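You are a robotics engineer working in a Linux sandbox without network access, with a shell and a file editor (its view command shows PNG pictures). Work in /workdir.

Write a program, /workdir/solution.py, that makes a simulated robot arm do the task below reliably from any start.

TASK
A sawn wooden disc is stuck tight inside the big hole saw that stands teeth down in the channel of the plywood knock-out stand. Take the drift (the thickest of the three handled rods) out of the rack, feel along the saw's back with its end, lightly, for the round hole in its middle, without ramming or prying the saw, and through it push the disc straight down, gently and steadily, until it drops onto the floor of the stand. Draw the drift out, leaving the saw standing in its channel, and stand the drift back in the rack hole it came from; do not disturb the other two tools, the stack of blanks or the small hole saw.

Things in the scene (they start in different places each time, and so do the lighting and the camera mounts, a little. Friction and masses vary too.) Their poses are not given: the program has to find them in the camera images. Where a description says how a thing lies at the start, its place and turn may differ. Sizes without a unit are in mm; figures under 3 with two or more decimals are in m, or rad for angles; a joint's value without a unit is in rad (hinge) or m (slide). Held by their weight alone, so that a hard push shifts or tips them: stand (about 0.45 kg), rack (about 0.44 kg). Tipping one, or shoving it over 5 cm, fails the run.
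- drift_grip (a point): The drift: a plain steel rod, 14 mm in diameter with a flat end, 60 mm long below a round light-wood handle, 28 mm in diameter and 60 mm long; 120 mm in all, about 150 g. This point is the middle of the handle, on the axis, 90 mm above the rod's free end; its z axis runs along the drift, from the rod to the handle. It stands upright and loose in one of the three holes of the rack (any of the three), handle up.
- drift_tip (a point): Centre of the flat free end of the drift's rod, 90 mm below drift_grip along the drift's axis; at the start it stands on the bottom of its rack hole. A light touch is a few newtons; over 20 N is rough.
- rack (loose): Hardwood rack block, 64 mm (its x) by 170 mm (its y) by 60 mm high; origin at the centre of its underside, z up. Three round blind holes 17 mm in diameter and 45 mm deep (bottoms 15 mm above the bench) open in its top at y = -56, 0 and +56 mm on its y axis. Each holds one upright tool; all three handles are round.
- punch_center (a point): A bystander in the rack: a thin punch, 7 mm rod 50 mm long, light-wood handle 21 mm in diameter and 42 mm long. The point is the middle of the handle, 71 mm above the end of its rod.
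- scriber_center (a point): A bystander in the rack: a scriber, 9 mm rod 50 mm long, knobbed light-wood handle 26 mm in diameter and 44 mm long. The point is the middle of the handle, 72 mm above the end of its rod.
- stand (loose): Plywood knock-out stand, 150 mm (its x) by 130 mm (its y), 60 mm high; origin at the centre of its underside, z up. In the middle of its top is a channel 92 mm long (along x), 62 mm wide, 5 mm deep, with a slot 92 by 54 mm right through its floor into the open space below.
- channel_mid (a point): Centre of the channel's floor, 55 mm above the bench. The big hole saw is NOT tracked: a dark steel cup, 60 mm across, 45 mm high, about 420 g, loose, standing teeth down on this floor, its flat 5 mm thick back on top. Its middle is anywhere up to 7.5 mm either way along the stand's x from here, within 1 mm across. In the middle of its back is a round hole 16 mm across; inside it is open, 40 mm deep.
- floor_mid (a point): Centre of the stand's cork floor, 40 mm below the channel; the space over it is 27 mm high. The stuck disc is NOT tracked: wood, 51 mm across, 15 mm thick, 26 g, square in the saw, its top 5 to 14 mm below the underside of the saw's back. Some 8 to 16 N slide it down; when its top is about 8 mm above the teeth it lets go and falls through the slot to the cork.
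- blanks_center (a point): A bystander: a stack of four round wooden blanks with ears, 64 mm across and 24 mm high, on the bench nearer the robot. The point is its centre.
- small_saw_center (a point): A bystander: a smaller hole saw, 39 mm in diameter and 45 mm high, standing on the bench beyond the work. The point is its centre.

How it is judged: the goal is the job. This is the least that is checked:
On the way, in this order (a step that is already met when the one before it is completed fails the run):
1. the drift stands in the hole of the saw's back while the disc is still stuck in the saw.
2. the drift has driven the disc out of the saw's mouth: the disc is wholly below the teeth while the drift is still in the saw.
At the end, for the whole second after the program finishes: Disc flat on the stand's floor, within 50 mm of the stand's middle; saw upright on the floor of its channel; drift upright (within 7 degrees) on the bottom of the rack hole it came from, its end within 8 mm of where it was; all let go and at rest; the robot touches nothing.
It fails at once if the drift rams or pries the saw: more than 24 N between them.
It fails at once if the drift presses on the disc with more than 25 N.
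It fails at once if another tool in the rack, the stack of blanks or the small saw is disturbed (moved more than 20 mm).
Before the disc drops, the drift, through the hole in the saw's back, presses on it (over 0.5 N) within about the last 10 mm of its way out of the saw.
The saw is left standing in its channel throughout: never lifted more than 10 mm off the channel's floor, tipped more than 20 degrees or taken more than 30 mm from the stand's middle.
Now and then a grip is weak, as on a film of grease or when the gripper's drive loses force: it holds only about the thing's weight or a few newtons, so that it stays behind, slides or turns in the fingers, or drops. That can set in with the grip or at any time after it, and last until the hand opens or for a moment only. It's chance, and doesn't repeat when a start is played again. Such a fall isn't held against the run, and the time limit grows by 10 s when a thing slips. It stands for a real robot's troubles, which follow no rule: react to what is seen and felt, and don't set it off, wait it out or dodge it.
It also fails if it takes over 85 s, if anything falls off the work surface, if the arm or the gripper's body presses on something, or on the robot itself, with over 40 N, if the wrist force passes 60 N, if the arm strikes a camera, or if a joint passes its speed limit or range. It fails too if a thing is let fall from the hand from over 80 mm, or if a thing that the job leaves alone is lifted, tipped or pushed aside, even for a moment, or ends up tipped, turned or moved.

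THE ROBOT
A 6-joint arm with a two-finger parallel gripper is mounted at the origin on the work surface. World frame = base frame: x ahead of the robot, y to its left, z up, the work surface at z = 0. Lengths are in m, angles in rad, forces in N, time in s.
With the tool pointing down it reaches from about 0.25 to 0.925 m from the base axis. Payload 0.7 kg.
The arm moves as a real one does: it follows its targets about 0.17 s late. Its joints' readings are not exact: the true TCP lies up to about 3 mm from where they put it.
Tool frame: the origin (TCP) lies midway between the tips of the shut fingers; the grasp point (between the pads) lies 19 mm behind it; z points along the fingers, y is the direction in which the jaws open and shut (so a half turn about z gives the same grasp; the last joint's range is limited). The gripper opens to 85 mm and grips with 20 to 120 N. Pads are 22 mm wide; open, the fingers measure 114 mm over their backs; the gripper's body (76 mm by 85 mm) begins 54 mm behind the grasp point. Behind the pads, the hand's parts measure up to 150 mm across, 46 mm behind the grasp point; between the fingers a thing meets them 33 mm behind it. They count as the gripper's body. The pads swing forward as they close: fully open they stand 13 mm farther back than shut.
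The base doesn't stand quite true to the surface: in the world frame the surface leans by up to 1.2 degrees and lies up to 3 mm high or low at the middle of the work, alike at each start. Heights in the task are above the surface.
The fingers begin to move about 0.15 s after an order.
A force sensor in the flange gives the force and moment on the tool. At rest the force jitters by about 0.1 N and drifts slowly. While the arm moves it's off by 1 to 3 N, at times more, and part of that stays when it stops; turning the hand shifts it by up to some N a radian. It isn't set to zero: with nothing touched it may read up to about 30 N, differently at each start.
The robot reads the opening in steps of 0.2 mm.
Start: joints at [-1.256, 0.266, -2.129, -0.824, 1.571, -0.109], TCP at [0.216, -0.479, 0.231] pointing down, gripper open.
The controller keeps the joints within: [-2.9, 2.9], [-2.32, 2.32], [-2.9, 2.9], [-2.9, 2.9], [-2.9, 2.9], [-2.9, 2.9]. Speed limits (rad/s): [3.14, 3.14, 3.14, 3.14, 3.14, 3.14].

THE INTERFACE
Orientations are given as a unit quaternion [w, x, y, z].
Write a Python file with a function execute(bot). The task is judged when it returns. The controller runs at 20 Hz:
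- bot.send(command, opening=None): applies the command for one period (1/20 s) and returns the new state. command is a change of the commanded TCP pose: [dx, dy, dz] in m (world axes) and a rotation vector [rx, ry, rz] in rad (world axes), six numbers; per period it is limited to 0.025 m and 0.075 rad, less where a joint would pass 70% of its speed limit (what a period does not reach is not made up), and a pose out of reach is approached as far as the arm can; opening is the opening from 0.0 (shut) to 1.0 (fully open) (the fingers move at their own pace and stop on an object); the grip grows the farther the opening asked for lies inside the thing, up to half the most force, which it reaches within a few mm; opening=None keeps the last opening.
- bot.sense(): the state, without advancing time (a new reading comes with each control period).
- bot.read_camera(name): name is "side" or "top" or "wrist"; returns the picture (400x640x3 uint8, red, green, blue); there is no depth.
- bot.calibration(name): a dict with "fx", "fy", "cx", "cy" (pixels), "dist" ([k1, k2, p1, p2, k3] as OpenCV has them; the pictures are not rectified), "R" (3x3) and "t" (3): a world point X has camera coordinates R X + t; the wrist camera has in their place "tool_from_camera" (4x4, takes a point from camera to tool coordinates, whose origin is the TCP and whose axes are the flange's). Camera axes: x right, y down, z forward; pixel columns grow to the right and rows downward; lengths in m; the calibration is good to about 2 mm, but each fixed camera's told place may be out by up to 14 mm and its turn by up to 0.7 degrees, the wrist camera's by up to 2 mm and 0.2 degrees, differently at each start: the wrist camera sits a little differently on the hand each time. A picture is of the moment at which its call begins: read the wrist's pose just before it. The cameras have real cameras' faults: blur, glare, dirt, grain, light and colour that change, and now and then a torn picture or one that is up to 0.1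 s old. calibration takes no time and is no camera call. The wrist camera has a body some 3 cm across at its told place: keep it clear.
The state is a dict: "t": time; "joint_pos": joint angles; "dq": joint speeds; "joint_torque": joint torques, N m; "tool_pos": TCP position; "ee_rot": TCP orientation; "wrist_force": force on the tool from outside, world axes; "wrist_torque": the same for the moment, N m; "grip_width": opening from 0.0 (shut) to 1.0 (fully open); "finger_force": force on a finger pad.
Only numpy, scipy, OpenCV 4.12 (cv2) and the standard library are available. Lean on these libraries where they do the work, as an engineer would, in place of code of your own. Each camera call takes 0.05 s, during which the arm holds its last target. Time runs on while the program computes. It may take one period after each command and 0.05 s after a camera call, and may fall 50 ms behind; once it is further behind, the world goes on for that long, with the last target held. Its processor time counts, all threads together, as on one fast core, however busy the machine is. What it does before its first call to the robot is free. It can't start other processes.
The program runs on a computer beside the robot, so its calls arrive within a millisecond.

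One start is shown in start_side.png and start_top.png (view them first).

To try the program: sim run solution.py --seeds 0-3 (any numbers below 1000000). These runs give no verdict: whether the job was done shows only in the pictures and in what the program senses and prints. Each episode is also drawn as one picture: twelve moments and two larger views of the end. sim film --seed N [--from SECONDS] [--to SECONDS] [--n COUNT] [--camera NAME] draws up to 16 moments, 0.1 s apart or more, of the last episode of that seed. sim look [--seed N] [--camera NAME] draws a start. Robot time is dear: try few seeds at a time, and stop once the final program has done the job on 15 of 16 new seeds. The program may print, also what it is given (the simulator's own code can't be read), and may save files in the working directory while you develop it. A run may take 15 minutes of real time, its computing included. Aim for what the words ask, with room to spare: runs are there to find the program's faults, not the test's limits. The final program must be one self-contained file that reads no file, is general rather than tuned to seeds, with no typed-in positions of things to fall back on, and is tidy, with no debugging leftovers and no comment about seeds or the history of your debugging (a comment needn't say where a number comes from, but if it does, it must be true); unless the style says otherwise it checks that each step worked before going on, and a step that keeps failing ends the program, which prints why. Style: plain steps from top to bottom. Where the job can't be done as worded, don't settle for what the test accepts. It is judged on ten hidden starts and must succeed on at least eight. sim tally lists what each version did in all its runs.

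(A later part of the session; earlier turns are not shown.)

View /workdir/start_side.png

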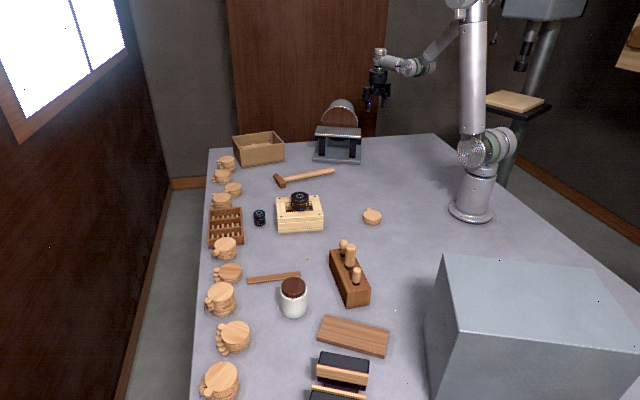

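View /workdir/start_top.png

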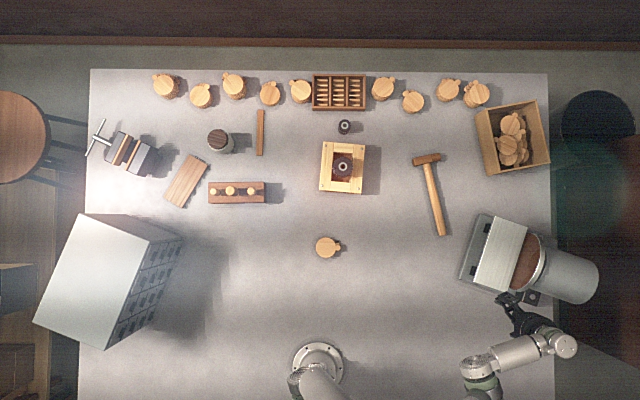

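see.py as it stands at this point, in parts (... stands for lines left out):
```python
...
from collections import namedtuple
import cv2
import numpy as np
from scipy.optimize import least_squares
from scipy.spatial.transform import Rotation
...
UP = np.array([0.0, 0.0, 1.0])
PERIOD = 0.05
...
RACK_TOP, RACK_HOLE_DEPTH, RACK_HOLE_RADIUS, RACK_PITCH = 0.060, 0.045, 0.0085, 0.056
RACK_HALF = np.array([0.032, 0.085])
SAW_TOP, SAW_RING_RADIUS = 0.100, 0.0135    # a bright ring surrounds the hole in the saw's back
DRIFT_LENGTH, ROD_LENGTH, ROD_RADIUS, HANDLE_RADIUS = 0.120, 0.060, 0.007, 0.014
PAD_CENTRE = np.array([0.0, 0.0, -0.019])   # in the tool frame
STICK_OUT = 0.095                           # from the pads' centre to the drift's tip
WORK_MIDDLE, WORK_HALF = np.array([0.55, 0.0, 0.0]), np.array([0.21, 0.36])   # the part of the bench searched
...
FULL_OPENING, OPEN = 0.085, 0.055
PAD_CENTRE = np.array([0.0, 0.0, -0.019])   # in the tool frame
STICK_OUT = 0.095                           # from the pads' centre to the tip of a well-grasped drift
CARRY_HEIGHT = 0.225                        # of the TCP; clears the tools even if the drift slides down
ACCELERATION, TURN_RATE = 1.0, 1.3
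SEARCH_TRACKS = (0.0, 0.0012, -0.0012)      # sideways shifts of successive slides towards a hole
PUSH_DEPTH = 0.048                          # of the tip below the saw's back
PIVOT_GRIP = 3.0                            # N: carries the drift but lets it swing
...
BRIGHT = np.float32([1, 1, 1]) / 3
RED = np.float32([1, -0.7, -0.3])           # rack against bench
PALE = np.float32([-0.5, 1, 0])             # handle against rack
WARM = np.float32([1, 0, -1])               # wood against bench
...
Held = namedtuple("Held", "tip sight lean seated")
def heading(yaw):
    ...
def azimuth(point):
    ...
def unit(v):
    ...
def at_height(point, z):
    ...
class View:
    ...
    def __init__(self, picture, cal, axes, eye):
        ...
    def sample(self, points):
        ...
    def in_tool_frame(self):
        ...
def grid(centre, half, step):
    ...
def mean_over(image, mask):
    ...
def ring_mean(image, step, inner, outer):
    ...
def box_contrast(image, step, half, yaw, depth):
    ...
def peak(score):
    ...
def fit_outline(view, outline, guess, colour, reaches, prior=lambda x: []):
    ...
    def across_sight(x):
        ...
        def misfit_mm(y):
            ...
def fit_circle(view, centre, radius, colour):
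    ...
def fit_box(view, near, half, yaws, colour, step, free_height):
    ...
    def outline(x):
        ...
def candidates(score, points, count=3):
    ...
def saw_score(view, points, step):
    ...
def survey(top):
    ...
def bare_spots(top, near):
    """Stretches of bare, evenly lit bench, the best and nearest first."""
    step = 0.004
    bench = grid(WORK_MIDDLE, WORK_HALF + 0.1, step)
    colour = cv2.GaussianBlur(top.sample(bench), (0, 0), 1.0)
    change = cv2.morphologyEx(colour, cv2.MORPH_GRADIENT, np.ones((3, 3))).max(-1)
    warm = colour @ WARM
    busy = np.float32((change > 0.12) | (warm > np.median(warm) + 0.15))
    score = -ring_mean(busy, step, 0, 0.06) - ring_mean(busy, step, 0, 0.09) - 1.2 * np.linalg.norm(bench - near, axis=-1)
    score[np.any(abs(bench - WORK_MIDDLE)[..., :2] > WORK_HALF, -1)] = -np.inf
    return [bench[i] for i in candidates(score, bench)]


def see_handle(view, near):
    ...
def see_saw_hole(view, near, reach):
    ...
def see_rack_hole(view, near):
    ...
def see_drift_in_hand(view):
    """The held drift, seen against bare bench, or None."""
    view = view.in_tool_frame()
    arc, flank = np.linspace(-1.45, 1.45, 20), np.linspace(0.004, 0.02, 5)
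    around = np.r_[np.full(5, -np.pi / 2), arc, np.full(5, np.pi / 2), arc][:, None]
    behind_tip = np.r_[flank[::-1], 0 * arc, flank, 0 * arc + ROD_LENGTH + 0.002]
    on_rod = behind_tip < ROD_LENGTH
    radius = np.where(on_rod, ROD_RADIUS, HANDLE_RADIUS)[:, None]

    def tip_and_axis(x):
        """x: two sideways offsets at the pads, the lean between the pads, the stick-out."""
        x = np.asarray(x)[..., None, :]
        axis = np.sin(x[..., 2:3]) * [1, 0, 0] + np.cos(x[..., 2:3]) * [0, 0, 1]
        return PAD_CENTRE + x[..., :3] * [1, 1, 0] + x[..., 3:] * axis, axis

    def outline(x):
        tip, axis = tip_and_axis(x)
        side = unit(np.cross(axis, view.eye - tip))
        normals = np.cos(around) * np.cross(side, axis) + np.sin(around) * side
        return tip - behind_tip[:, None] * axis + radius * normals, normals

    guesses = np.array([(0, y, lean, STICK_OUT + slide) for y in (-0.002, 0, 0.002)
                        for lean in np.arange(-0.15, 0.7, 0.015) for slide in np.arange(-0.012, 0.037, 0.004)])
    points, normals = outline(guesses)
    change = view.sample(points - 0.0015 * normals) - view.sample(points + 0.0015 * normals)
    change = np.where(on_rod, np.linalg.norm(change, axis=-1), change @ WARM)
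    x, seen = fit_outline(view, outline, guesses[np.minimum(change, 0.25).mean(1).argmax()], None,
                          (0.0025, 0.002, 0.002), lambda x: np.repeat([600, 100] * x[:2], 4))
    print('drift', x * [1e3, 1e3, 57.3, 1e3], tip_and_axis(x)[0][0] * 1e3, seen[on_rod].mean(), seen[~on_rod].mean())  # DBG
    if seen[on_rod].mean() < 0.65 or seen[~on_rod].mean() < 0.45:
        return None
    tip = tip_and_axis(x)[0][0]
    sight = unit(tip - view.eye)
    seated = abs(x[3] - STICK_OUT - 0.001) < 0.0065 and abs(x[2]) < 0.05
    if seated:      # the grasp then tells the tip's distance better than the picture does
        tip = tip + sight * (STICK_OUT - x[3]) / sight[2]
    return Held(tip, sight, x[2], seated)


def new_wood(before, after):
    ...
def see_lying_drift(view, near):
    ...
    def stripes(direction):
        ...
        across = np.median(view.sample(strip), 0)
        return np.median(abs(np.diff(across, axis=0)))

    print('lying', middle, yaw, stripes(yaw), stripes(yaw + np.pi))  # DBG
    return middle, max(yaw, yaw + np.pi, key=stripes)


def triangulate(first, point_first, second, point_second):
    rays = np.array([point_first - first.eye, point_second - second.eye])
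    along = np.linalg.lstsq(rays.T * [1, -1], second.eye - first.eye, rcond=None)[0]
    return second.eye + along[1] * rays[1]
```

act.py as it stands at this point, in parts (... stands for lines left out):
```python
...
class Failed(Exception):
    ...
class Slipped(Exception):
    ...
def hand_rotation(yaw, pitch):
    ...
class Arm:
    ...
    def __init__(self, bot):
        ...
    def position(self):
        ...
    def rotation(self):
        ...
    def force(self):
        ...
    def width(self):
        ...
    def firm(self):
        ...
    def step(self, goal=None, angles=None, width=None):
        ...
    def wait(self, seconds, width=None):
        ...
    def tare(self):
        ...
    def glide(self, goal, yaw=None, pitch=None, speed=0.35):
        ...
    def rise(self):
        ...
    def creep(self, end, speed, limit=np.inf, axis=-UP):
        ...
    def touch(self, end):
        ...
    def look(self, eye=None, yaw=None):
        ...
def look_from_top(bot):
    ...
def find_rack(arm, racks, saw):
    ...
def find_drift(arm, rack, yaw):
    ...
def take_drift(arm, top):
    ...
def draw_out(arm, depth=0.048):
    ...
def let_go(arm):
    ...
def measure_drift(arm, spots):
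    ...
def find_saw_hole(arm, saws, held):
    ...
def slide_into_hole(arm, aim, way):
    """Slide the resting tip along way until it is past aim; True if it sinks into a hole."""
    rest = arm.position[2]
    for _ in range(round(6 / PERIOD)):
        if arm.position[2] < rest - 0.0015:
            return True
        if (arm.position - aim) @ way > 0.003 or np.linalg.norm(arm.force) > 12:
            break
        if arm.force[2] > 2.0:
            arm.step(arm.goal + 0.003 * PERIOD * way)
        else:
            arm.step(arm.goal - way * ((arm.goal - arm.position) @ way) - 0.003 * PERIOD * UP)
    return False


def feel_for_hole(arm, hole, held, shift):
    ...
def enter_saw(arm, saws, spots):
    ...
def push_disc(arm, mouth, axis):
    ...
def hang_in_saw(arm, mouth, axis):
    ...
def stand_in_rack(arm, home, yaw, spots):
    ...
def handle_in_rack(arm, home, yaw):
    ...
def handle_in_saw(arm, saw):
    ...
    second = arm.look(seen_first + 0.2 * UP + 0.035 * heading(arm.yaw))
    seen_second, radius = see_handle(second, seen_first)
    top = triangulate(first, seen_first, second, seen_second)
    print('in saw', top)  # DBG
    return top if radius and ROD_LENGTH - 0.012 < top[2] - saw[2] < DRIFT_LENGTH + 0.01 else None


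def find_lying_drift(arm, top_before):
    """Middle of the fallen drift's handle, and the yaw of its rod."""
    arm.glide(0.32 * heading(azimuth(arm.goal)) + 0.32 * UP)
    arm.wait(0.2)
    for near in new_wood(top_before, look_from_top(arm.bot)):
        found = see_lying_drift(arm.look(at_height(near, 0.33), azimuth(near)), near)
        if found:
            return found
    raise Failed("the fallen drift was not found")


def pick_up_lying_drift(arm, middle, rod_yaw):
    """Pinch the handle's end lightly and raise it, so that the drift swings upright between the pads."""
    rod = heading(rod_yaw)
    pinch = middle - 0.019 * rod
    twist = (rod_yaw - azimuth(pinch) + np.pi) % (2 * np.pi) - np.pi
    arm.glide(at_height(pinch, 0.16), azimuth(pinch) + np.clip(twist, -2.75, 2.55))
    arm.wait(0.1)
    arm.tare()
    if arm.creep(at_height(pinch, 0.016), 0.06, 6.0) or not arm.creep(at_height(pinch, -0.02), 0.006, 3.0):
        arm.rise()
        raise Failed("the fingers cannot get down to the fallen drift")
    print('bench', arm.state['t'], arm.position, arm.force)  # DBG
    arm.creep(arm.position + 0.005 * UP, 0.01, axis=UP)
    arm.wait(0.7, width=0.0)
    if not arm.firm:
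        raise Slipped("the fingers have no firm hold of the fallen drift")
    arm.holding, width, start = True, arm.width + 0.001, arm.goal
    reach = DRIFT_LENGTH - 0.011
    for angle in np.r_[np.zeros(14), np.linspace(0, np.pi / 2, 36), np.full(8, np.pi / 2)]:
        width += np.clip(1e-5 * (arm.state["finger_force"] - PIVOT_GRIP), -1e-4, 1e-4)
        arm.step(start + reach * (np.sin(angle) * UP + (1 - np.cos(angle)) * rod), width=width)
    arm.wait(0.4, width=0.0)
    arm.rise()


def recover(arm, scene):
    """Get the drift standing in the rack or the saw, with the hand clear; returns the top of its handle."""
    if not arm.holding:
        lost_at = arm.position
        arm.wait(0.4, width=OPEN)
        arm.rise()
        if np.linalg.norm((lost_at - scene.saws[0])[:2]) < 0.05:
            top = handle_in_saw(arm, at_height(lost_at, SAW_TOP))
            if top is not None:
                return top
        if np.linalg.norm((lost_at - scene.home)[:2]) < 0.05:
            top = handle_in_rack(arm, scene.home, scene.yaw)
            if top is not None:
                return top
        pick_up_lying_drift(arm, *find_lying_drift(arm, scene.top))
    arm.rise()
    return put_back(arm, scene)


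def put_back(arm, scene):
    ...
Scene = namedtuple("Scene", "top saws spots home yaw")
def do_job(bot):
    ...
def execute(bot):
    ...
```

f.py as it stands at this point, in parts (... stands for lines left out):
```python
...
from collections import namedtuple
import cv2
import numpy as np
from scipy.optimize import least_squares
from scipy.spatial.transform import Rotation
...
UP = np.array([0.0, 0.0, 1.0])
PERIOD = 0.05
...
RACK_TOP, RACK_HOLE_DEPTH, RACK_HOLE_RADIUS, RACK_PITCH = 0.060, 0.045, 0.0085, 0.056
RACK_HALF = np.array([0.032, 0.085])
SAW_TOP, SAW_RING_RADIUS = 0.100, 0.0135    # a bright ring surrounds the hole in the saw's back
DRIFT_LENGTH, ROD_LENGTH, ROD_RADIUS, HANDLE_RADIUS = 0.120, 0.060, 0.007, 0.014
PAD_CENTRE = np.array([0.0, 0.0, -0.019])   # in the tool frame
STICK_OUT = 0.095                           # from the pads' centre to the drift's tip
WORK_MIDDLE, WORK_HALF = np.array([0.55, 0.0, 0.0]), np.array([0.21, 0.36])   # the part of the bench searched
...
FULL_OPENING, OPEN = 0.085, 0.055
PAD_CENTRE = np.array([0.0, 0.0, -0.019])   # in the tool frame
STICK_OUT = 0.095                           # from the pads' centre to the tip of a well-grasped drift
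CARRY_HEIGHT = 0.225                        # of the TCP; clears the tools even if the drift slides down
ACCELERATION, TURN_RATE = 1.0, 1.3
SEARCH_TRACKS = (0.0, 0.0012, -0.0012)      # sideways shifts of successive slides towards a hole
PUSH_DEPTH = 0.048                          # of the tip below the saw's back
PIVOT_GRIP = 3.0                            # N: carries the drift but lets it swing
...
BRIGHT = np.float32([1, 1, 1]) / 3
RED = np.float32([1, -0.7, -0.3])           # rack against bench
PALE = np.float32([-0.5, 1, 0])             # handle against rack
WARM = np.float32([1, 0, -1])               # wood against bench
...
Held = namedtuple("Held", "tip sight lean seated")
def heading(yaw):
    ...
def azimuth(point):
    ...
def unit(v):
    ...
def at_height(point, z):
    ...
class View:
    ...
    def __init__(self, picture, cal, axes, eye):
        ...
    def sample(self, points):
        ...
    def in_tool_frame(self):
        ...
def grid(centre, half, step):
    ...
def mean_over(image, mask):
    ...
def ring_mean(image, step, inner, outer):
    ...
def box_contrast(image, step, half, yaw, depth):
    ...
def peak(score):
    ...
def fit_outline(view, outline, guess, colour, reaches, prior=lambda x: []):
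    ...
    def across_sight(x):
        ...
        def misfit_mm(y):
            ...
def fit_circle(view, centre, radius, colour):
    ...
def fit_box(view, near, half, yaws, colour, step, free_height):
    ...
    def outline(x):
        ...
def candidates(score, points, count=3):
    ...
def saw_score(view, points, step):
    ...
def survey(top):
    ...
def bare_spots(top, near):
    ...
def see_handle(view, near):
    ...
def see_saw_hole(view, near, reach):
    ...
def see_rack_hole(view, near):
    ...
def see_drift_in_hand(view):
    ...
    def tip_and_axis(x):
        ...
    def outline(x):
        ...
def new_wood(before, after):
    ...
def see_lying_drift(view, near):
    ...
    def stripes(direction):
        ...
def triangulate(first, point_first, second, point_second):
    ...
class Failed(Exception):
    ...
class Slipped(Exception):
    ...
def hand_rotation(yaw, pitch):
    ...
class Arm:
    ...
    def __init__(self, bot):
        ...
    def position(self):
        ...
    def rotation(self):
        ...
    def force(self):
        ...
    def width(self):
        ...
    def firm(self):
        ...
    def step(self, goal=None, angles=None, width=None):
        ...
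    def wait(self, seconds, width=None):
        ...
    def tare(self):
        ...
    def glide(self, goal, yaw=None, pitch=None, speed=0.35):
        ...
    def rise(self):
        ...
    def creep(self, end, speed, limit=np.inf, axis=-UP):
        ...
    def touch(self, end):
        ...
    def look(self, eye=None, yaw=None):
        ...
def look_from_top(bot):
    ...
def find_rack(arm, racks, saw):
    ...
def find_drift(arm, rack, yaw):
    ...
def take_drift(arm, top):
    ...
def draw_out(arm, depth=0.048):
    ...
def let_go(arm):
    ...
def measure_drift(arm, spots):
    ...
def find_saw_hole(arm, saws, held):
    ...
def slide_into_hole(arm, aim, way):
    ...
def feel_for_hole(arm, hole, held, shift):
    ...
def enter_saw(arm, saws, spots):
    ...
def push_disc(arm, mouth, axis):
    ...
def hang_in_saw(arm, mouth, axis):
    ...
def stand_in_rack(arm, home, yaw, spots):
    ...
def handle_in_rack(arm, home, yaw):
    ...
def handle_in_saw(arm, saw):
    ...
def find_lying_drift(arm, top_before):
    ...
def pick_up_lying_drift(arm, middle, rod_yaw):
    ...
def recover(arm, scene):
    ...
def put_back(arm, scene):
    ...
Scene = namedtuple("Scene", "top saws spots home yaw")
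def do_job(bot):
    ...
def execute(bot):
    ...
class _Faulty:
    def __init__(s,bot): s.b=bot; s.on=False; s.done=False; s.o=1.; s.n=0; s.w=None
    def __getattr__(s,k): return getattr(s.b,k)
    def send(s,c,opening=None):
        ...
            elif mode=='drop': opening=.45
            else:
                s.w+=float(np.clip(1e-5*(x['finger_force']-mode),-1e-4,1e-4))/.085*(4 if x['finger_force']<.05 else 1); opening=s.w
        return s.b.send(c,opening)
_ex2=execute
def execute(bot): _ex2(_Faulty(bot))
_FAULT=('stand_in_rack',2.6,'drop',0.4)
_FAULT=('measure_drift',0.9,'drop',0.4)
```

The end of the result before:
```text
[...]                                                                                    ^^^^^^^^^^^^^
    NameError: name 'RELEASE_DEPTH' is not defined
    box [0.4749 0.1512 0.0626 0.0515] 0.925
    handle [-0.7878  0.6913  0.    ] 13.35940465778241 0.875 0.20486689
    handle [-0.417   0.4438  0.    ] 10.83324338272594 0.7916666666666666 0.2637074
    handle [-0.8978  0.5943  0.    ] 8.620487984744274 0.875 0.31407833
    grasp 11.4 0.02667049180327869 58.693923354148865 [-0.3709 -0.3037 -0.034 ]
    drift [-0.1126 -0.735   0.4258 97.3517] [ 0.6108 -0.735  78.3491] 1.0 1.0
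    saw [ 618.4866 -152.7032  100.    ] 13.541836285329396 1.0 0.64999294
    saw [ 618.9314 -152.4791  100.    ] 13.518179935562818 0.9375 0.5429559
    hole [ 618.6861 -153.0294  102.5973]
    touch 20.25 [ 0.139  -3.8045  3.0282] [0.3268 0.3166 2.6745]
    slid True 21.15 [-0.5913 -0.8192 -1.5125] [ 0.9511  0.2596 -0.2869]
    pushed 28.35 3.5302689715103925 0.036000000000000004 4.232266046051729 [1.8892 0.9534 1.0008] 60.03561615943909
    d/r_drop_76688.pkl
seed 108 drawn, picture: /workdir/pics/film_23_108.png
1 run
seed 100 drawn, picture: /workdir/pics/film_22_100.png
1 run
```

```bash
cd /workdir; python3 - <<'E'
def rep(a,b):
    global s
    assert a in s,a
    s=s.replace(a,b)
s=open('see.py').read()
print(s[:2200])
E
```

```text
"""Knock a stuck disc out of a hole saw with the drift, then stand the drift back in its rack."""
from collections import namedtuple

import cv2
import numpy as np
from scipy.optimize import least_squares
from scipy.spatial.transform import Rotation

cv2.setNumThreads(1)

UP = np.array([0.0, 0.0, 1.0])
PERIOD = 0.05

# Sizes of the things, in m.
RACK_TOP, RACK_HOLE_DEPTH, RACK_HOLE_RADIUS, RACK_PITCH = 0.060, 0.045, 0.0085, 0.056
RACK_HALF = np.array([0.032, 0.085])
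SAW_TOP, SAW_RING_RADIUS = 0.100, 0.0135    # a bright ring surrounds the hole in the saw's back
DRIFT_LENGTH, ROD_LENGTH, ROD_RADIUS, HANDLE_RADIUS = 0.120, 0.060, 0.007, 0.014
PAD_CENTRE = np.array([0.0, 0.0, -0.019])   # in the tool frame
STICK_OUT = 0.095                           # from the pads' centre to the drift's tip

WORK_MIDDLE, WORK_HALF = np.array([0.55, 0.0, 0.0]), np.array([0.21, 0.36])   # the part of the bench searched

# The hand, and how it is used.
FULL_OPENING, OPEN = 0.085, 0.055
PAD_CENTRE = np.array([0.0, 0.0, -0.019])   # in the tool frame
STICK_OUT = 0.095                           # from the pads' centre to the tip of a well-grasped drift
CARRY_HEIGHT = 0.225                        # of the TCP; clears the tools even if the drift slides down
ACCELERATION, TURN_RATE = 1.0, 1.3
SEARCH_TRACKS = (0.0, 0.0012, -0.0012)      # sideways shifts of successive slides towards a hole
PUSH_DEPTH = 0.048                          # of the tip below the saw's back
PIVOT_GRIP = 3.0                            # N: carries the drift but lets it swing

# Weights on the logarithms of red, green and blue.
BRIGHT = np.float32([1, 1, 1]) / 3
RED = np.float32([1, -0.7, -0.3])           # rack against bench
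PALE = np.float32([-0.5, 1, 0])             # handle against rack
WARM = np.float32([1, 0, -1])               # wood against bench

# The drift in the fingers, in the tool frame: its tip, the camera's line of sight to the tip,
# its lean between the pads, and whether it still sits as it was grasped.
Held = namedtuple("Held", "tip sight lean seated")


def heading(yaw):
    return np.array([np.cos(yaw), np.sin(yaw), 0.0])


def azimuth(point):
    return np.arctan2(point[1], point[0])


def unit(
```

```bash
cd /workdir; python3 - <<'E'
def rep(a,b):
    global s
    assert a in s,a
    s=s.replace(a,b)
s=open('see.py').read()
rep('''PAD_CENTRE = np.array([0.0, 0.0, -0.019])   # in the tool frame
STICK_OUT = 0.095                           # from the pads' centre to the drift's tip

WORK_MIDDLE, WORK_HALF = np.array([0.55, 0.0, 0.0]), np.array([0.21, 0.36])   # the part of the bench searched
''','''RELEASE_DEPTH = 0.037                       # of the disc's top below the saw's back when it lets go

# The part of the bench that is searched.
WORK_MIDDLE, WORK_HALF = np.array([0.55, 0.0, 0.0]), np.array([0.21, 0.36])
''')
rep('''the grasp then tells the tip's distance better than the picture does
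        tip = tip + sight * (STICK_OUT - x[3]) / sight[2]''','''the grasp then tells the tip's distance about as well as the picture does
        tip = tip + 0.5 * (STICK_OUT - x[3]) * sight / sight[2]''')
open('see.py','w').write(s)
s=open('act.py').read()
rep('''        if arm.force[2] > 2.0:
            arm.step(arm.goal + 0.003 * PERIOD * way)
        else:
''','''        if arm.force[2] > 1.5:
            arm.step(arm.goal + PERIOD * (0.003 * way - 0.0005 * (arm.force[2] < 2.5) * UP))
        else:
''')
open('act.py','w').write(s)
E
cat > lint.py <<'E'
import ast,sys,builtins
t=ast.parse(open(sys.argv[1]).read()); d=set(dir(builtins)); u=set()
for n in ast.walk(t):
    if isinstance(n,(ast.FunctionDef,ast.ClassDef)): d.add(n.name)
    if isinstance(n,ast.arg): d.add(n.arg)
    if isinstance(n,ast.alias): d.add(n.asname or n.name)
    if isinstance(n,ast.ExceptHandler): d.add(n.name)
    if isinstance(n,ast.Name): (d if isinstance(n.ctx,ast.Store) else u).add(n.id)
    if isinstance(n,ast.Attribute): u.add(n.attr); d.add(n.attr)
print('undefined',u-d,'unused',d-u-set(dir(builtins)))
E
cat > fault.sh <<'E'
#!/bin/bash
cat see.py act.py inject.py rec.py > dev_$1.py; echo "_FAULT=$3; _TAG='$1'" >> dev_$1.py; sim run dev_$1.py --seeds $2 > out_$1.txt; cat out_$1.txt
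E
cat see.py act.py > v3.py; python3 lint.py v3.py
./fault.sh drop 100 "('measure_drift',0.9,'drop',0.4)" ; ./fault.sh drop2 108 "('stand_in_rack',2.2,'drop',0.4)"
```

```text
undefined set() unused {'__init__', '_', 'execute'}
seed 100: ran (26.85 s, 0.1 s of it while the program computed)
  peaks (forces smoothed over 0.04 s; joint_speed as a share of its limit): {'wrist_N': 45.31, 'joint_speed': 0.4}
  printed:
    box [0.4749 0.1512 0.0626 0.0515] 0.925
    handle [-0.7878  0.6913  0.    ] 13.35940465778241 0.875 0.20486689
    handle [-0.417   0.4438  0.    ] 10.83324338272594 0.7916666666666666 0.2637074
    handle [-0.8978  0.5943  0.    ] 8.620487984744274 0.875 0.31407833
    grasp 11.4 0.02667049180327869 58.693923354148865 [-0.3709 -0.3037 -0.034 ]
    FAULT on 14.85
    FAULT off 15.25
    drift [-0.0384 -0.6461  0.8793 97.4091] [ 1.4564 -0.6461 78.3976] 0.9666666666666667 0.9
    15.4 s: the drift has shifted in the fingers
    15.6 s: the drift has left the fingers
    new wood [(array([ 0.626, -0.072,  0.014]), np.float32(0.32107475)), (array([ 0.262, -0.44 ,  0.014]), np.float32(0.008790938))]
    box [ 0.631  -0.0577  0.014   1.9037] 0.5375
    lying [ 0.631  -0.0577  0.014 ] 1.9037405652988413 0.09760404 0.003443718
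    Stopped: the fingers cannot get down to the fallen drift
    d/r_drop_76688.pkl
seed 100 drawn, picture: /workdir/pics/film_24_100.png
1 run
seed 108: ran (39.69 s, 0.09 s of it while the program computed)
  peaks (forces smoothed over 0.04 s; joint_speed as a share of its limit): {'wrist_N': 4.1, 'joint_speed': 0.34}
  printed:
    box [ 0.4648  0.1023  0.0587 -0.0081] 0.9125
    handle [-0.1678  0.9836  0.    ] 13.51789411823928 1.0 0.31403017
    handle [-0.045  1.936  0.   ] 9.944663661382345 0.8125 0.29152918
    handle [-0.3462  0.5464  0.    ] 8.793063126677563 1.0 0.2732365
    grasp 11.2917 0.02667049180327869 58.68917763233185 [-0.3939 -0.2587  0.0075]
    drift [-0.1022 -0.9559  0.456  95.8487] [ 0.6607 -0.9559 76.8457] 1.0 1.0
    saw [ 599.3233 -138.3998  100.    ] 13.39265531794678 1.0 0.6726823
    saw [ 599.6996 -138.2837  100.    ] 13.395587059855657 1.0 0.59518814
    hole [ 599.5528 -138.5653  101.3567]
    touch 21.6917 [ 0.2014 -3.842  -0.4077] [0.0103 0.2272 2.2942]
    slid True 22.9417 [-0.6091 -0.9267 -1.5534] [0.3484 0.0238 0.061 ]
    pushed 30.1417 3.5589181548931155 0.036000000000000004 4.6785480920403195 [1.2413 1.0569 1.0645] 59.32147979736328
    drift [-0.1305 -0.4526  0.4739 95.855 ] [ 0.6623 -0.4526 76.8517] 1.0 1.0
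    FAULT on 35.2917
    FAULT off 35.7417
    36.0 s: the drift has left the fingers
    handle [0.5467 1.2064 0.    ] 13.53786084177855 0.875 0.2916968
    Done: the disc is out and the drift is back in the rack.
    d/r_drop2_12024.pkl
seed 108 drawn, picture: /workdir/pics/film_25_108.png
1 run
```

View /workdir/pics/film_24_100.png

```bash
cd /workdir; python3 -c "
import pickle,cv2,numpy as np
D=pickle.load(open('d/r_drop_76688.pkl','rb')); S=D['shots']; print([(s[0],round(s[1]['t'],1)) for s in S])
cv2.imwrite('m.png',np.hstack([S[-2][2],S[-1][2]])[...,::-1])
for s in D['log']:
  if 24.3<s['t']<26: print(round(s['t'],2),s['tool_pos'].round(4),s['wrist_force'].round(1))
"
```

View /workdir/m.png

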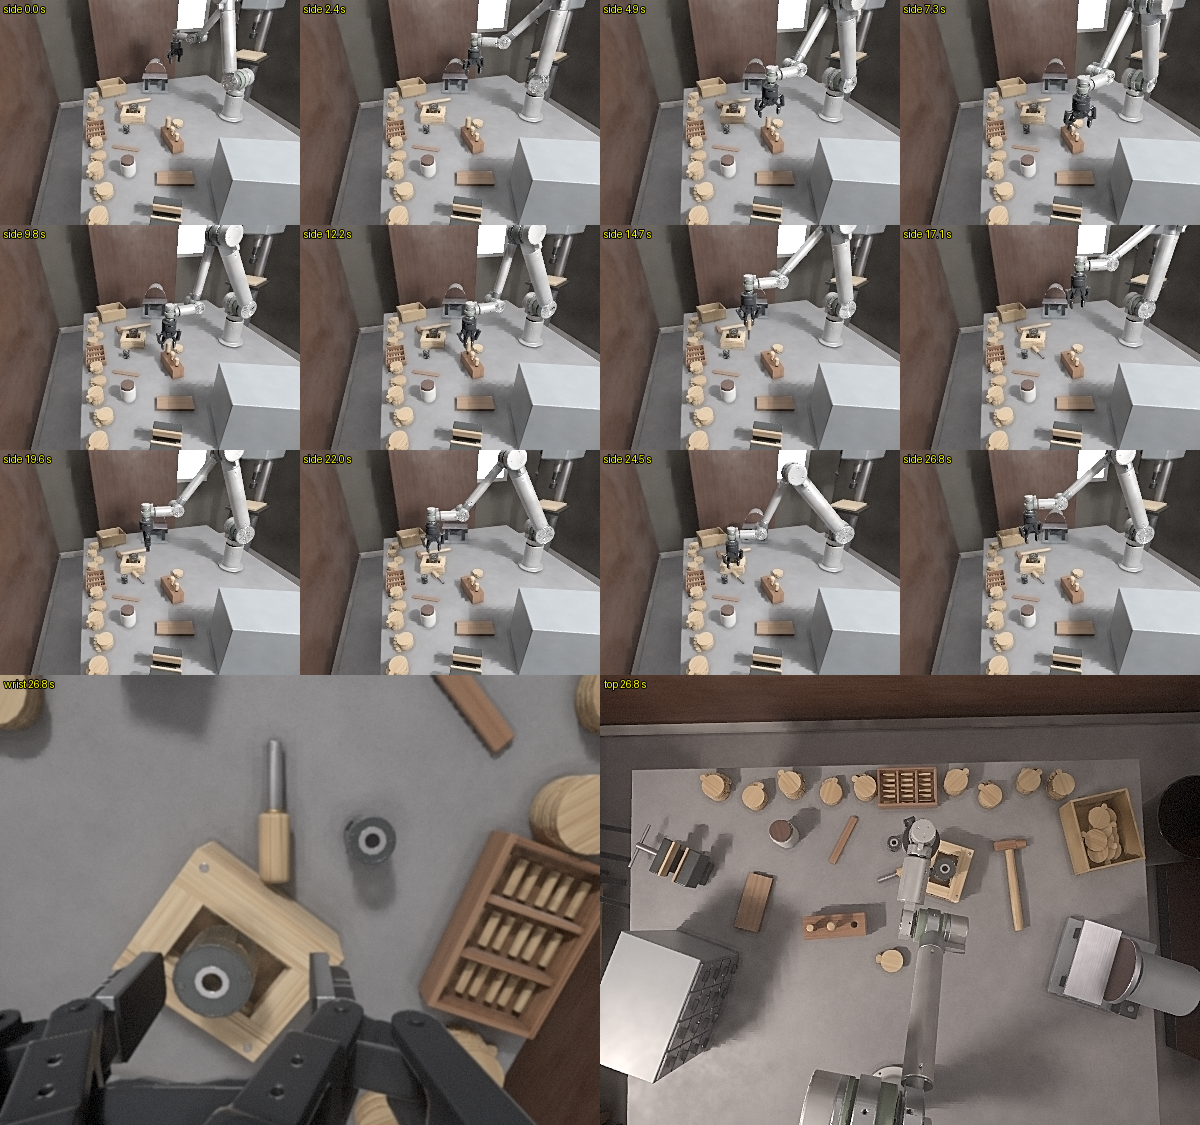

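```text
[('top', 0.0), ('top', 0.1), ('top', 0.1), ('wrist', 4.2), ('wrist', 5.3), ('wrist', 6.4), ('wrist', 7.5), ('wrist', 15.0), ('wrist', 15.1), ('wrist', 15.2), ('wrist', 15.3), ('wrist', 15.4), ('top', 17.6), ('top', 17.7), ('top', 17.8), ('wrist', 19.9)]
24.35 [ 0.6371 -0.0758  0.0651] [10.8 -7.9 -5.9]
24.4 [ 0.6371 -0.0759  0.0621] [11.3 -7.4 -6.5]
24.45 [ 0.6371 -0.0758  0.0591] [11.3 -7.9 -5.9]
24.5 [ 0.6374 -0.0759  0.0567] [-2.4 -3.7 23.2]
24.55 [ 0.6396 -0.0764  0.0568] [ 2.1 -2.8 29.6]
24.6 [ 0.6408 -0.0766  0.0569] [-2.3 -0.8 39.6]
24.65 [ 0.6412 -0.0767  0.0569] [-1.3 -1.4 36.7]
24.7 [ 0.6412 -0.0767  0.057 ] [-0.3 -1.7 35.5]
24.75 [ 0.6407 -0.0766  0.0572] [17.7 -7.3  8.4]
24.8 [ 0.638  -0.076   0.0572] [10.8 -6.5 -7.9]
24.85 [ 0.6356 -0.0755  0.0595] [10.7 -6.7 -8.5]
24.9 [ 0.6344 -0.0753  0.0654] [11.1 -6.4 -7.8]
24.95 [ 0.6333 -0.0751  0.0735] [11.7 -6.9 -7.3]
25.0 [ 0.6327 -0.0749  0.0832] [10.9 -6.8 -6.8]
25.05 [ 0.6328 -0.0749  0.0943] [11.3 -8.4 -7.6]
25.1 [ 0.6332 -0.075   0.1063] [10.9 -7.2 -6.7]
25.15 [ 0.6335 -0.0751  0.1187] [10.8 -6.4 -5.7]
25.2 [ 0.6338 -0.0751  0.1312] [ 9.9 -6.8 -6.7]
25.25 [ 0.6341 -0.0752  0.1437] [11.4 -7.2 -6. ]
25.3 [ 0.6343 -0.0753  0.1559] [11.2 -7.1 -7.1]
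25.35 [ 0.6345 -0.0753  0.1676] [10.8 -7.3 -6.2]
25.4 [ 0.6347 -0.0753  0.1785] [10.3 -7.5 -6.4]
25.45 [ 0.6348 -0.0754  0.1885] [11.  -6.2 -6.6]
25.5 [ 0.635  -0.0754  0.1973] [11.5 -7.9 -5.2]
25.55 [ 0.6351 -0.0754  0.2047] [12.  -7.4 -5.7]
```

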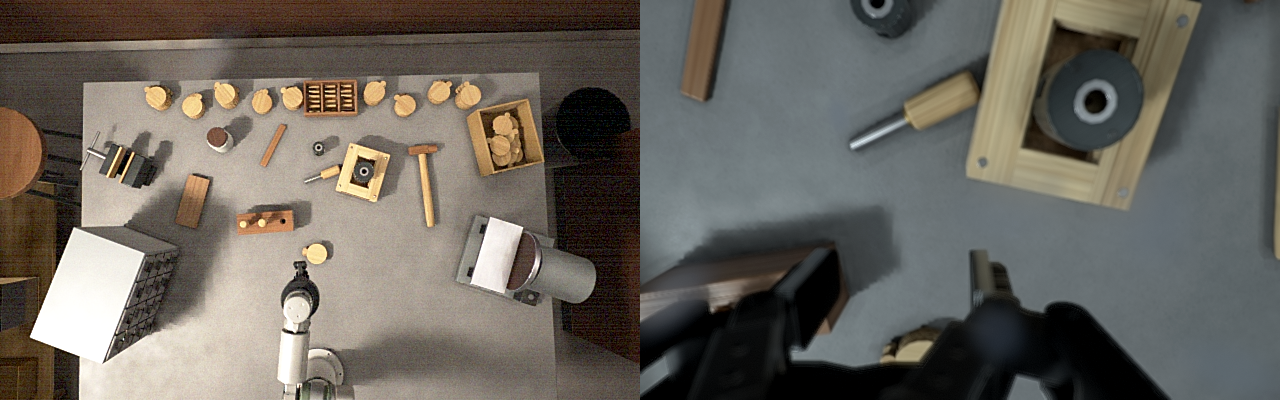

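```bash
cd /workdir; python3 - <<'E'
def rep(a,b):
    global s
    assert a in s,a
    s=s.replace(a,b)
s=open('see.py').read()
rep('''def triangulate''','''def room_for_fingers(view, point, yaw):
    """Whether no wood stands where the open fingers would come down on both sides of point."""
    bench = np.median(view.sample(grid(point, 0.12, 0.004)) @ WARM)
    across = np.r_[np.arange(-0.05, -0.021, 0.002), np.arange(0.022, 0.051, 0.002)]
    prints = (point + np.arange(-0.016, 0.0161, 0.002)[:, None, None] * heading(yaw)
              + across[:, None] * heading(yaw + np.pi / 2))
    return all(np.mean(view.sample(prints + rise * UP) @ WARM > bench + 0.2) < 0.01 for rise in (0.01, 0.04))


def triangulate''')
rep("- 1.2 * np.linalg.norm(bench - near","- 0.9 * np.linalg.norm(bench - near")
open('see.py','w').write(s)
s=open('act.py').read()
a=s.index("def find_lying_drift"); b=s.index("def recover")
s=s[:a]+'''def find_lying_drift(arm, top_before):
    """Middle of the fallen drift's handle, the yaw of its rod, and the view in which it was found."""
    arm.glide(0.32 * heading(azimuth(arm.goal)) + 0.32 * UP)
    arm.wait(0.2)
    for near in new_wood(top_before, look_from_top(arm.bot)):
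        view = arm.look(at_height(near, 0.33))
        found = see_lying_drift(view, near)
        if found:
            return *found, view
    raise Failed("the fallen drift was not found")


def grip_on_bench(arm, point, yaw, height):
    """Come down from height until the fingertips feel the bench, and close them just above it."""
    twist = (yaw - azimuth(point) + np.pi) % (2 * np.pi) - np.pi
    arm.glide(at_height(point, max(height, min(arm.goal[2], 0.15))), azimuth(point) + np.clip(twist, -2.75, 2.55))
    arm.glide(at_height(point, height))
    arm.tare()
    if arm.creep(at_height(point, 0.008), 0.025, 5.0) or not arm.creep(at_height(point, -0.02), 0.007, 3.0):
        arm.rise()
        raise Failed("the fingers cannot get down to the fallen drift")
    print('bench', arm.state['t'], arm.position, arm.force)  # DBG
    arm.creep(arm.position + 0.004 * UP, 0.01, axis=UP)
    arm.wait(0.6, width=0.0)


def pick_up_lying_drift(arm, middle, rod_yaw, view):
    """Pinch the handle's end lightly and raise it, so that the drift swings upright between the pads."""
    rod, height = heading(rod_yaw), 0.07
    pinch = middle - 0.019 * rod
    if not room_for_fingers(view, pinch, rod_yaw):
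        on_rod, pull = middle + 0.045 * rod, 0.04 * rod
        if not all(room_for_fingers(view, p, rod_yaw) for p in (on_rod, on_rod + pull, pinch + pull)):
            raise Failed("the fallen drift lies too close to other things")
        grip_on_bench(arm, on_rod, rod_yaw, height)
        arm.glide(arm.goal + pull, speed=0.08)
        arm.wait(0.6, width=OPEN)
        pinch, height = pinch + pull, 0.012
    grip_on_bench(arm, pinch, rod_yaw, height)
    if not arm.firm:
        raise Slipped("the fingers have no firm hold of the fallen drift")
    arm.holding, width, start = True, arm.width + 0.001, arm.goal
    reach = DRIFT_LENGTH - 0.011
    for angle in np.r_[np.zeros(14), np.linspace(0, np.pi / 2, 36), np.full(8, np.pi / 2)]:
        width += np.clip(1e-5 * (arm.state["finger_force"] - PIVOT_GRIP), -1e-4, 1e-4)
        arm.step(start + reach * (np.sin(angle) * UP + (1 - np.cos(angle)) * rod), width=width)
    arm.wait(0.4, width=0.0)


'''+s[b:]
open('act.py','w').write(s)
E
cat see.py act.py > v3.py; python3 lint.py v3.py
./fault.sh drop 100 "('measure_drift',0.9,'drop',0.4)" & ./fault.sh drop2 109 "('stand_in_rack',0.7,'drop',0.4)" & ./fault.sh weakpush 110 "('push_disc',1.0,0.9,99)" & ./fault.sh weakfeel 111 "('feel_for_hole',0.5,1.3,99)"; wait
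```

```text
undefined set() unused {'execute', '_', '__init__'}
seed 111: ran (49.28 s, 0.17 s of it while the program computed)
  peaks (forces smoothed over 0.04 s; joint_speed as a share of its limit): {'wrist_N': 6.11, 'joint_speed': 0.28}
  printed:
    box [0.4456 0.1068 0.0601 0.4443] 0.9
    handle [-0.4765  0.0853  0.    ] 9.081509487096994 1.0 0.3249848
    handle [-0.5501  0.4858  0.    ] 13.71548521746568 1.0 0.31696224
    handle [-0.2071  0.2057  0.    ] 11.091107520769615 1.0 0.27755046
    grasp 11.0917 0.02667049180327869 58.75898480415344 [-0.2091 -0.3102  0.0325]
    drift [ 0.0586 -1.2831 -5.278  73.1757] [-6.6722 -1.2831 53.8655] 0.6666666666666666 0.75
    15.2 s: the drift has shifted in the fingers
    drift [ 0.2016 -1.4341 -6.2141 78.0588] [-8.2472 -1.4341 58.6002] 0.5333333333333333 0.65
    drift [-0.08   -0.2055  0.9876 95.3671] [ 1.5636 -0.2055 76.3529] 1.0 0.9
    rack hole [0.4361 0.3609 0.    ] 8.101364984252625 0.9791666666666666 0.6957922
    rack down 25.5917 [  0.1641   0.3499 -45.1228] [-0.1825  0.0491  3.0183]
    handle [-0.1132  1.65    0.    ] 13.703360577275538 1.0 0.31760216
    grasp 31.4917 0.02667049180327869 58.68496656417847 [-0.1757 -0.4513  0.0444]
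    drift [-0.0053 -1.8445 -8.8025 94.1417] [-14.4107  -1.8445  74.0331] 0.5666666666666667 0.75
    drift [-0.0974 -0.2352  0.9712 94.7754] [ 1.5089 -0.2352 75.7618] 1.0 0.85
    saw [ 510.6695 -269.3894  100.    ] 13.556595442100374 1.0 0.67056227
    saw [ 510.7665 -268.905   100.    ] 13.58043005164209 0.9583333333333334 0.66609097
    hole [ 510.752  -269.4937  102.5444]
    FAULT on 39.9417
    touch 41.4417 [ 0.3565 -3.8331  4.231 ] [-0.3204 -0.137   6.7846]
    touch 42.7917 [ 1.7885 -5.3154  9.5358] [-0.6989 -0.3609  7.3291]
    drift [ 0.0188  3.6225 -7.9761 87.4551] [-12.1155   3.6225  67.6092] 0.13333333333333333 0.4
    drift [ 0.0273  2.3391 -8.756  89.7554] [-13.6349   2.3391  69.7095] 0.13333333333333333 0.35
    drift [ -0.0259  -3.1501  37.64   126.0623] [76.9553 -3.1501 80.8279] 0.43333333333333335 0.4
    Stopped: the drift cannot be made out in the fingers
    d/r_weakfeel_18328.pkl
seed 111 drawn, picture: /workdir/pics/film_29_111.png
1 run
seed 110: ran (58.95 s, 0.1 s of it while the program computed)
  peaks (forces smoothed over 0.04 s; joint_speed as a share of its limit): {'wrist_N': 6.1, 'joint_speed': 0.24}
  printed:
    box [ 0.5878 -0.1893  0.0627  0.2178] 0.925
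    handle [-0.6003  0.9818  0.    ] 13.563096861730546 0.9375 0.19760895
    handle [-0.5485  1.0896  0.    ] 8.692789903434537 0.8958333333333334 0.19571686
    handle [-0.9324  2.0023  0.    ] 9.623389940371714 0.7916666666666666 0.1820147
    grasp 10.7 0.02667049180327869 58.69005024433136 [-0.5091  0.0196  0.5583]
    drift [-0.0238 -0.4206  0.9564 94.8783] [ 1.5598 -0.4206 75.865 ] 1.0 1.0
    saw [619.5117 168.9147 100.    ] 13.206982283584779 0.9375 0.42220688
    saw [619.6511 169.4314 100.    ] 13.245802890903382 1.0 0.46036148
    hole [619.5249 168.943  102.1797]
    touch 22.35 [ 0.1871 -3.8248 -1.1113] [-1.3373 -0.5004  2.6932]
    slid True 24.0 [-0.6333 -0.8887 -1.561 ] [-0.1934 -0.2351  0.9866]
    FAULT on 25.0
    pushed 31.1 0.5154475924474542 0.008 6.68564416852895 [0.8608 0.4475 6.1365] 1.2540482729673386
    FAULT off 35.5
    36.7 s: the drift gave way in the fingers during the push
    handle [-0.1735  0.3323  0.    ] 12.208369610922341 1.0 0.17047429
    handle [ 0.7344 -3.2423  0.    ] 11.496155197365516 0.8541666666666666 0.11237311
    in saw [0.6178 0.1694 0.1633]
    grasp 43.5 0.02667049180327869 58.96337807178497 [ 0.4052 -0.5075  1.0349]
    drift [-0.0699 -0.0674  0.8031 96.9108] [ 1.2884 -0.0674 77.9012] 1.0 1.0
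    rack hole [0.2213 0.6217 0.    ] 8.295125020275051 0.8958333333333334 0.63450384
    rack down 55.3 [  0.0755  -0.3511 -41.0919] [-1.2804  0.1779  6.9736]
    handle [0.0264 2.0405 0.    ] 13.512045937781753 0.8958333333333334 0.16613245
    Done: the disc is out and the drift is back in the rack.
    d/r_weakpush_07557.pkl
seed 110 drawn, picture: /workdir/pics/film_26_110.png
1 run
seed 109: ran (69.51 s, 0.16 s of it while the program computed)
  peaks (forces smoothed over 0.04 s; joint_speed as a share of its limit): {'wrist_N': 18.61, 'joint_speed': 0.42}
  printed:
    box [ 0.453  -0.259   0.0608 -0.232 ] 0.9125
    handle [-0.0232  0.7475  0.    ] 13.503929353327436 0.9791666666666666 0.28118563
    handle [0.2376 1.6946 0.    ] 9.961614410660742 0.7708333333333334 0.28761005
    handle [-0.0988  1.1184  0.    ] 8.373162485787498 0.9791666666666666 0.2663412
    grasp 10.0083 0.02667049180327869 57.8736287355423 [-0.4368  0.2121  0.2983]
    drift [-0.0221  0.1886  0.9586 93.8896] [ 1.5486  0.1886 74.8765] 1.0 0.5
    saw [433.725  207.3383 100.    ] 13.486643022965886 1.0 0.8686929
    saw [433.7999 207.1151 100.    ] 13.449505691026287 1.0 0.82485247
    hole [433.8641 207.1924  99.5599]
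    touch 21.5083 [ 0.2151 -3.9215 -1.0832] [-1.1573  0.7349  2.9264]
    slid True 23.1583 [-0.2521 -1.0212 -1.5453] [-0.0312 -0.0616 -0.1034]
    pushed 30.2083 4.451728623012125 0.037000000000000005 5.5616773467879215 [0.7282 0.0122 0.4327] 58.927865624427795
    FAULT on 33.6083
    FAULT off 34.0583
    34.4 s: the drift has left the fingers
    new wood [(array([ 0.438, -0.112,  0.014]), np.float32(0.25432992)), (array([ 0.442, -0.36 ,  0.014]), np.float32(0.064043395))]
    box [ 0.4399 -0.0906  0.014   1.4621] 0.6875
    lying [ 0.4399 -0.0906  0.014 ] 1.4620569021853185 0.08985257 0.0069334507
    bench 46.6083 [ 0.4381 -0.1098 -0.0048] [-4.5998  1.7547  7.2596]
    drift [  0.0054   2.8789  25.5909 112.2069] [48.4691  2.8789 82.2011] 1.0 0.9
    rack hole [-0.2775  0.1788  0.    ] 8.047883847209803 1.0 0.8126297
    rack down 65.8083 [  0.336    0.2012 -43.1713] [-0.9629  0.4081  3.7093]
    handle [-0.5518  2.0494  0.    ] 13.440448243507294 0.875 0.25325108
    Done: the disc is out and the drift is back in the rack.
    d/r_drop2_38954.pkl
seed 109 drawn, picture: /workdir/pics/film_28_109.png
1 run
seed 100: stopped at 84.51 s: the program stopped with an error, or used up its computing time (84.51 s, 0.11 s of it while the program computed)
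  peaks (forces smoothed over 0.04 s; joint_speed as a share of its limit): {'wrist_N': 12.17, 'joint_speed': 0.4}
  printed:
    Traceback (most recent call last):
      File "/workdir/dev_drop.py", line 869, in execute
        try: _execute(r)
             ~~~~~~~~^^^
      File "/workdir/dev_drop.py", line 852, in execute
        def execute(bot): _ex2(_Faulty(bot))
                          ~~~~^^^^^^^^^^^^^^
      File "/workdir/dev_drop.py", line 825, in execute
        do_job(bot)
        ~~~~~~^^^^^
      File "/workdir/dev_drop.py", line 815, in do_job
        put_back(arm, scene)
        ~~~~~~~~^^^^^^^^^^^^
      File "/workdir/dev_drop.py", line 781, in put_back
        stand_in_rack(arm, scene.home, scene.yaw, scene.spots)
        ~~~~~~~~~~~~~^^^^^^^^^^^^^^^^^^^^^^^^^^^^^^^^^^^^^^^^^
      File "/workdir/dev_drop.py", line 670, in stand_in_rack
        if arm.creep(mouth - margin * UP, 0.005, 3.0):
           ~~~~~~~~~^^^^^^^^^^^^^^^^^^^^^^^^^^^^^^^^^
      File "/workdir/dev_drop.py", line 438, in creep
        self.step(self.goal + speed * PERIOD * axis + 0.03 * (off - axis * (off @ axis)))
        ~~~~~~~~~^^^^^^^^^^^^^^^^^^^^^^^^^^^^^^^^^^^^^^^^^^^^^^^^^^^^^^^^^^^^^^^^^^^^^^^^
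      File "/workdir/dev_drop.py", line 399, in step
        self.state = self.bot.send(np.r_[move, (self.rotation * before.inv()).as_rotvec()],
                     ~~~~~~~~~~~~~^^^^^^^^^^^^^^^^^^^^^^^^^^^^^^^^^^^^^^^^^^^^^^^^^^^^^^^^^
      File "/workdir/dev_drop.py", line 850, in send
        return s.b.send(c,opening)
               ~~~~~~~~^^^^^^^^^^^
      File "/workdir/dev_drop.py", line 859, in send
        if s.log and s.log[-1]['t']>84.5: raise SystemError('late')
                                          ^^^^^^^^^^^^^^^^^^^^^^^^^
    SystemError: late
    box [0.4749 0.1512 0.0623 0.0514] 0.925
    handle [-0.7748  0.6855  0.    ] 13.36493866422207 0.875 0.20433354
    handle [-0.4221  0.4786  0.    ] 10.832177950174097 0.8125 0.2636404
    handle [-0.8632  0.6103  0.    ] 8.65066835591595 0.875 0.31358814
    grasp 11.4083 0.02667049180327869 58.69177222251892 [-0.3769 -0.3043 -0.033 ]
    FAULT on 14.8583
    FAULT off 15.2583
    drift [ 0.0677 -0.6826  0.5091 97.3467] [ 0.9327 -0.6826 78.3429] 1.0 0.9
    15.4 s: the drift has shifted in the fingers
    15.6 s: the drift has left the fingers
    new wood [(array([ 0.634, -0.088,  0.014]), np.float32(0.32318243)), (array([0.286, 0.004, 0.014]), np.float32(0.007506362))]
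    box [ 0.6334 -0.0561  0.014   1.9246] 0.4875
    lying [ 0.6334 -0.0561  0.014 ] 1.924648906565238 0.050746202 0.003878355
    bench 28.7083 [ 0.6181 -0.0139 -0.0033] [-2.0338 -0.1001  3.5893]
    bench 33.7083 [ 0.6261 -0.0368 -0.0031] [-2.6745  0.9905  4.8909]
    drift [ -0.0981   0.8831  14.9785 109.6256] [28.2332  0.8831 86.9014] 1.0 1.0
    rack hole [-0.6933 -0.3621  0.    ] 7.996730267658371 1.0 0.7832968
    rack down 53.2583 [  0.0822   0.3811 -43.3341] [-0.6882 -1.4582  3.7247]
    handle [-1.3091  2.0677  0.    ] 13.337094205754529 0.9583333333333334 0.27329063
    grasp 59.1083 0.02667049180327869 58.68362009525299 [-0.3346 -0.5208 -0.0333]
    drift [-0.1288 -0.7429  0.4332 97.09  ] [ 0.6053 -0.7429 78.0872] 1.0 1.0
    saw [ 618.4864 -152.7281  100.    ] 13.548009862525356 1.0 0.645535
    saw [ 618.9339 -152.4599  100.    ] 13.548537041045051 0.9375 0.55223703
    hole [ 618.6662 -153.0613  102.8269]
    touch 68.7083 [ 0.1432 -3.8141  1.4647] [-0.3634 -0.5437  3.0958]
    slid True 69.7583 [-0.7218 -0.6823 -1.5058] [ 1.0209 -0.5657  0.9181]
    pushed 77.0083 2.9218591103184215 0.036000000000000004 4.938214137859588 [ 1.1447 -0.0169  0.604 ] 60.4357123374939
    drift [-0.1068 -0.2266  0.3757 97.2284] [ 0.5307 -0.2266 78.2263] 1.0 0.95
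    rack hole [-1.4231  0.5557  0.    ] 7.94435580586462 0.9583333333333334 0.80788684
    d/r_drop_76688.pkl
seed 100 drawn, picture: /workdir/pics/film_27_100.png
1 run
```

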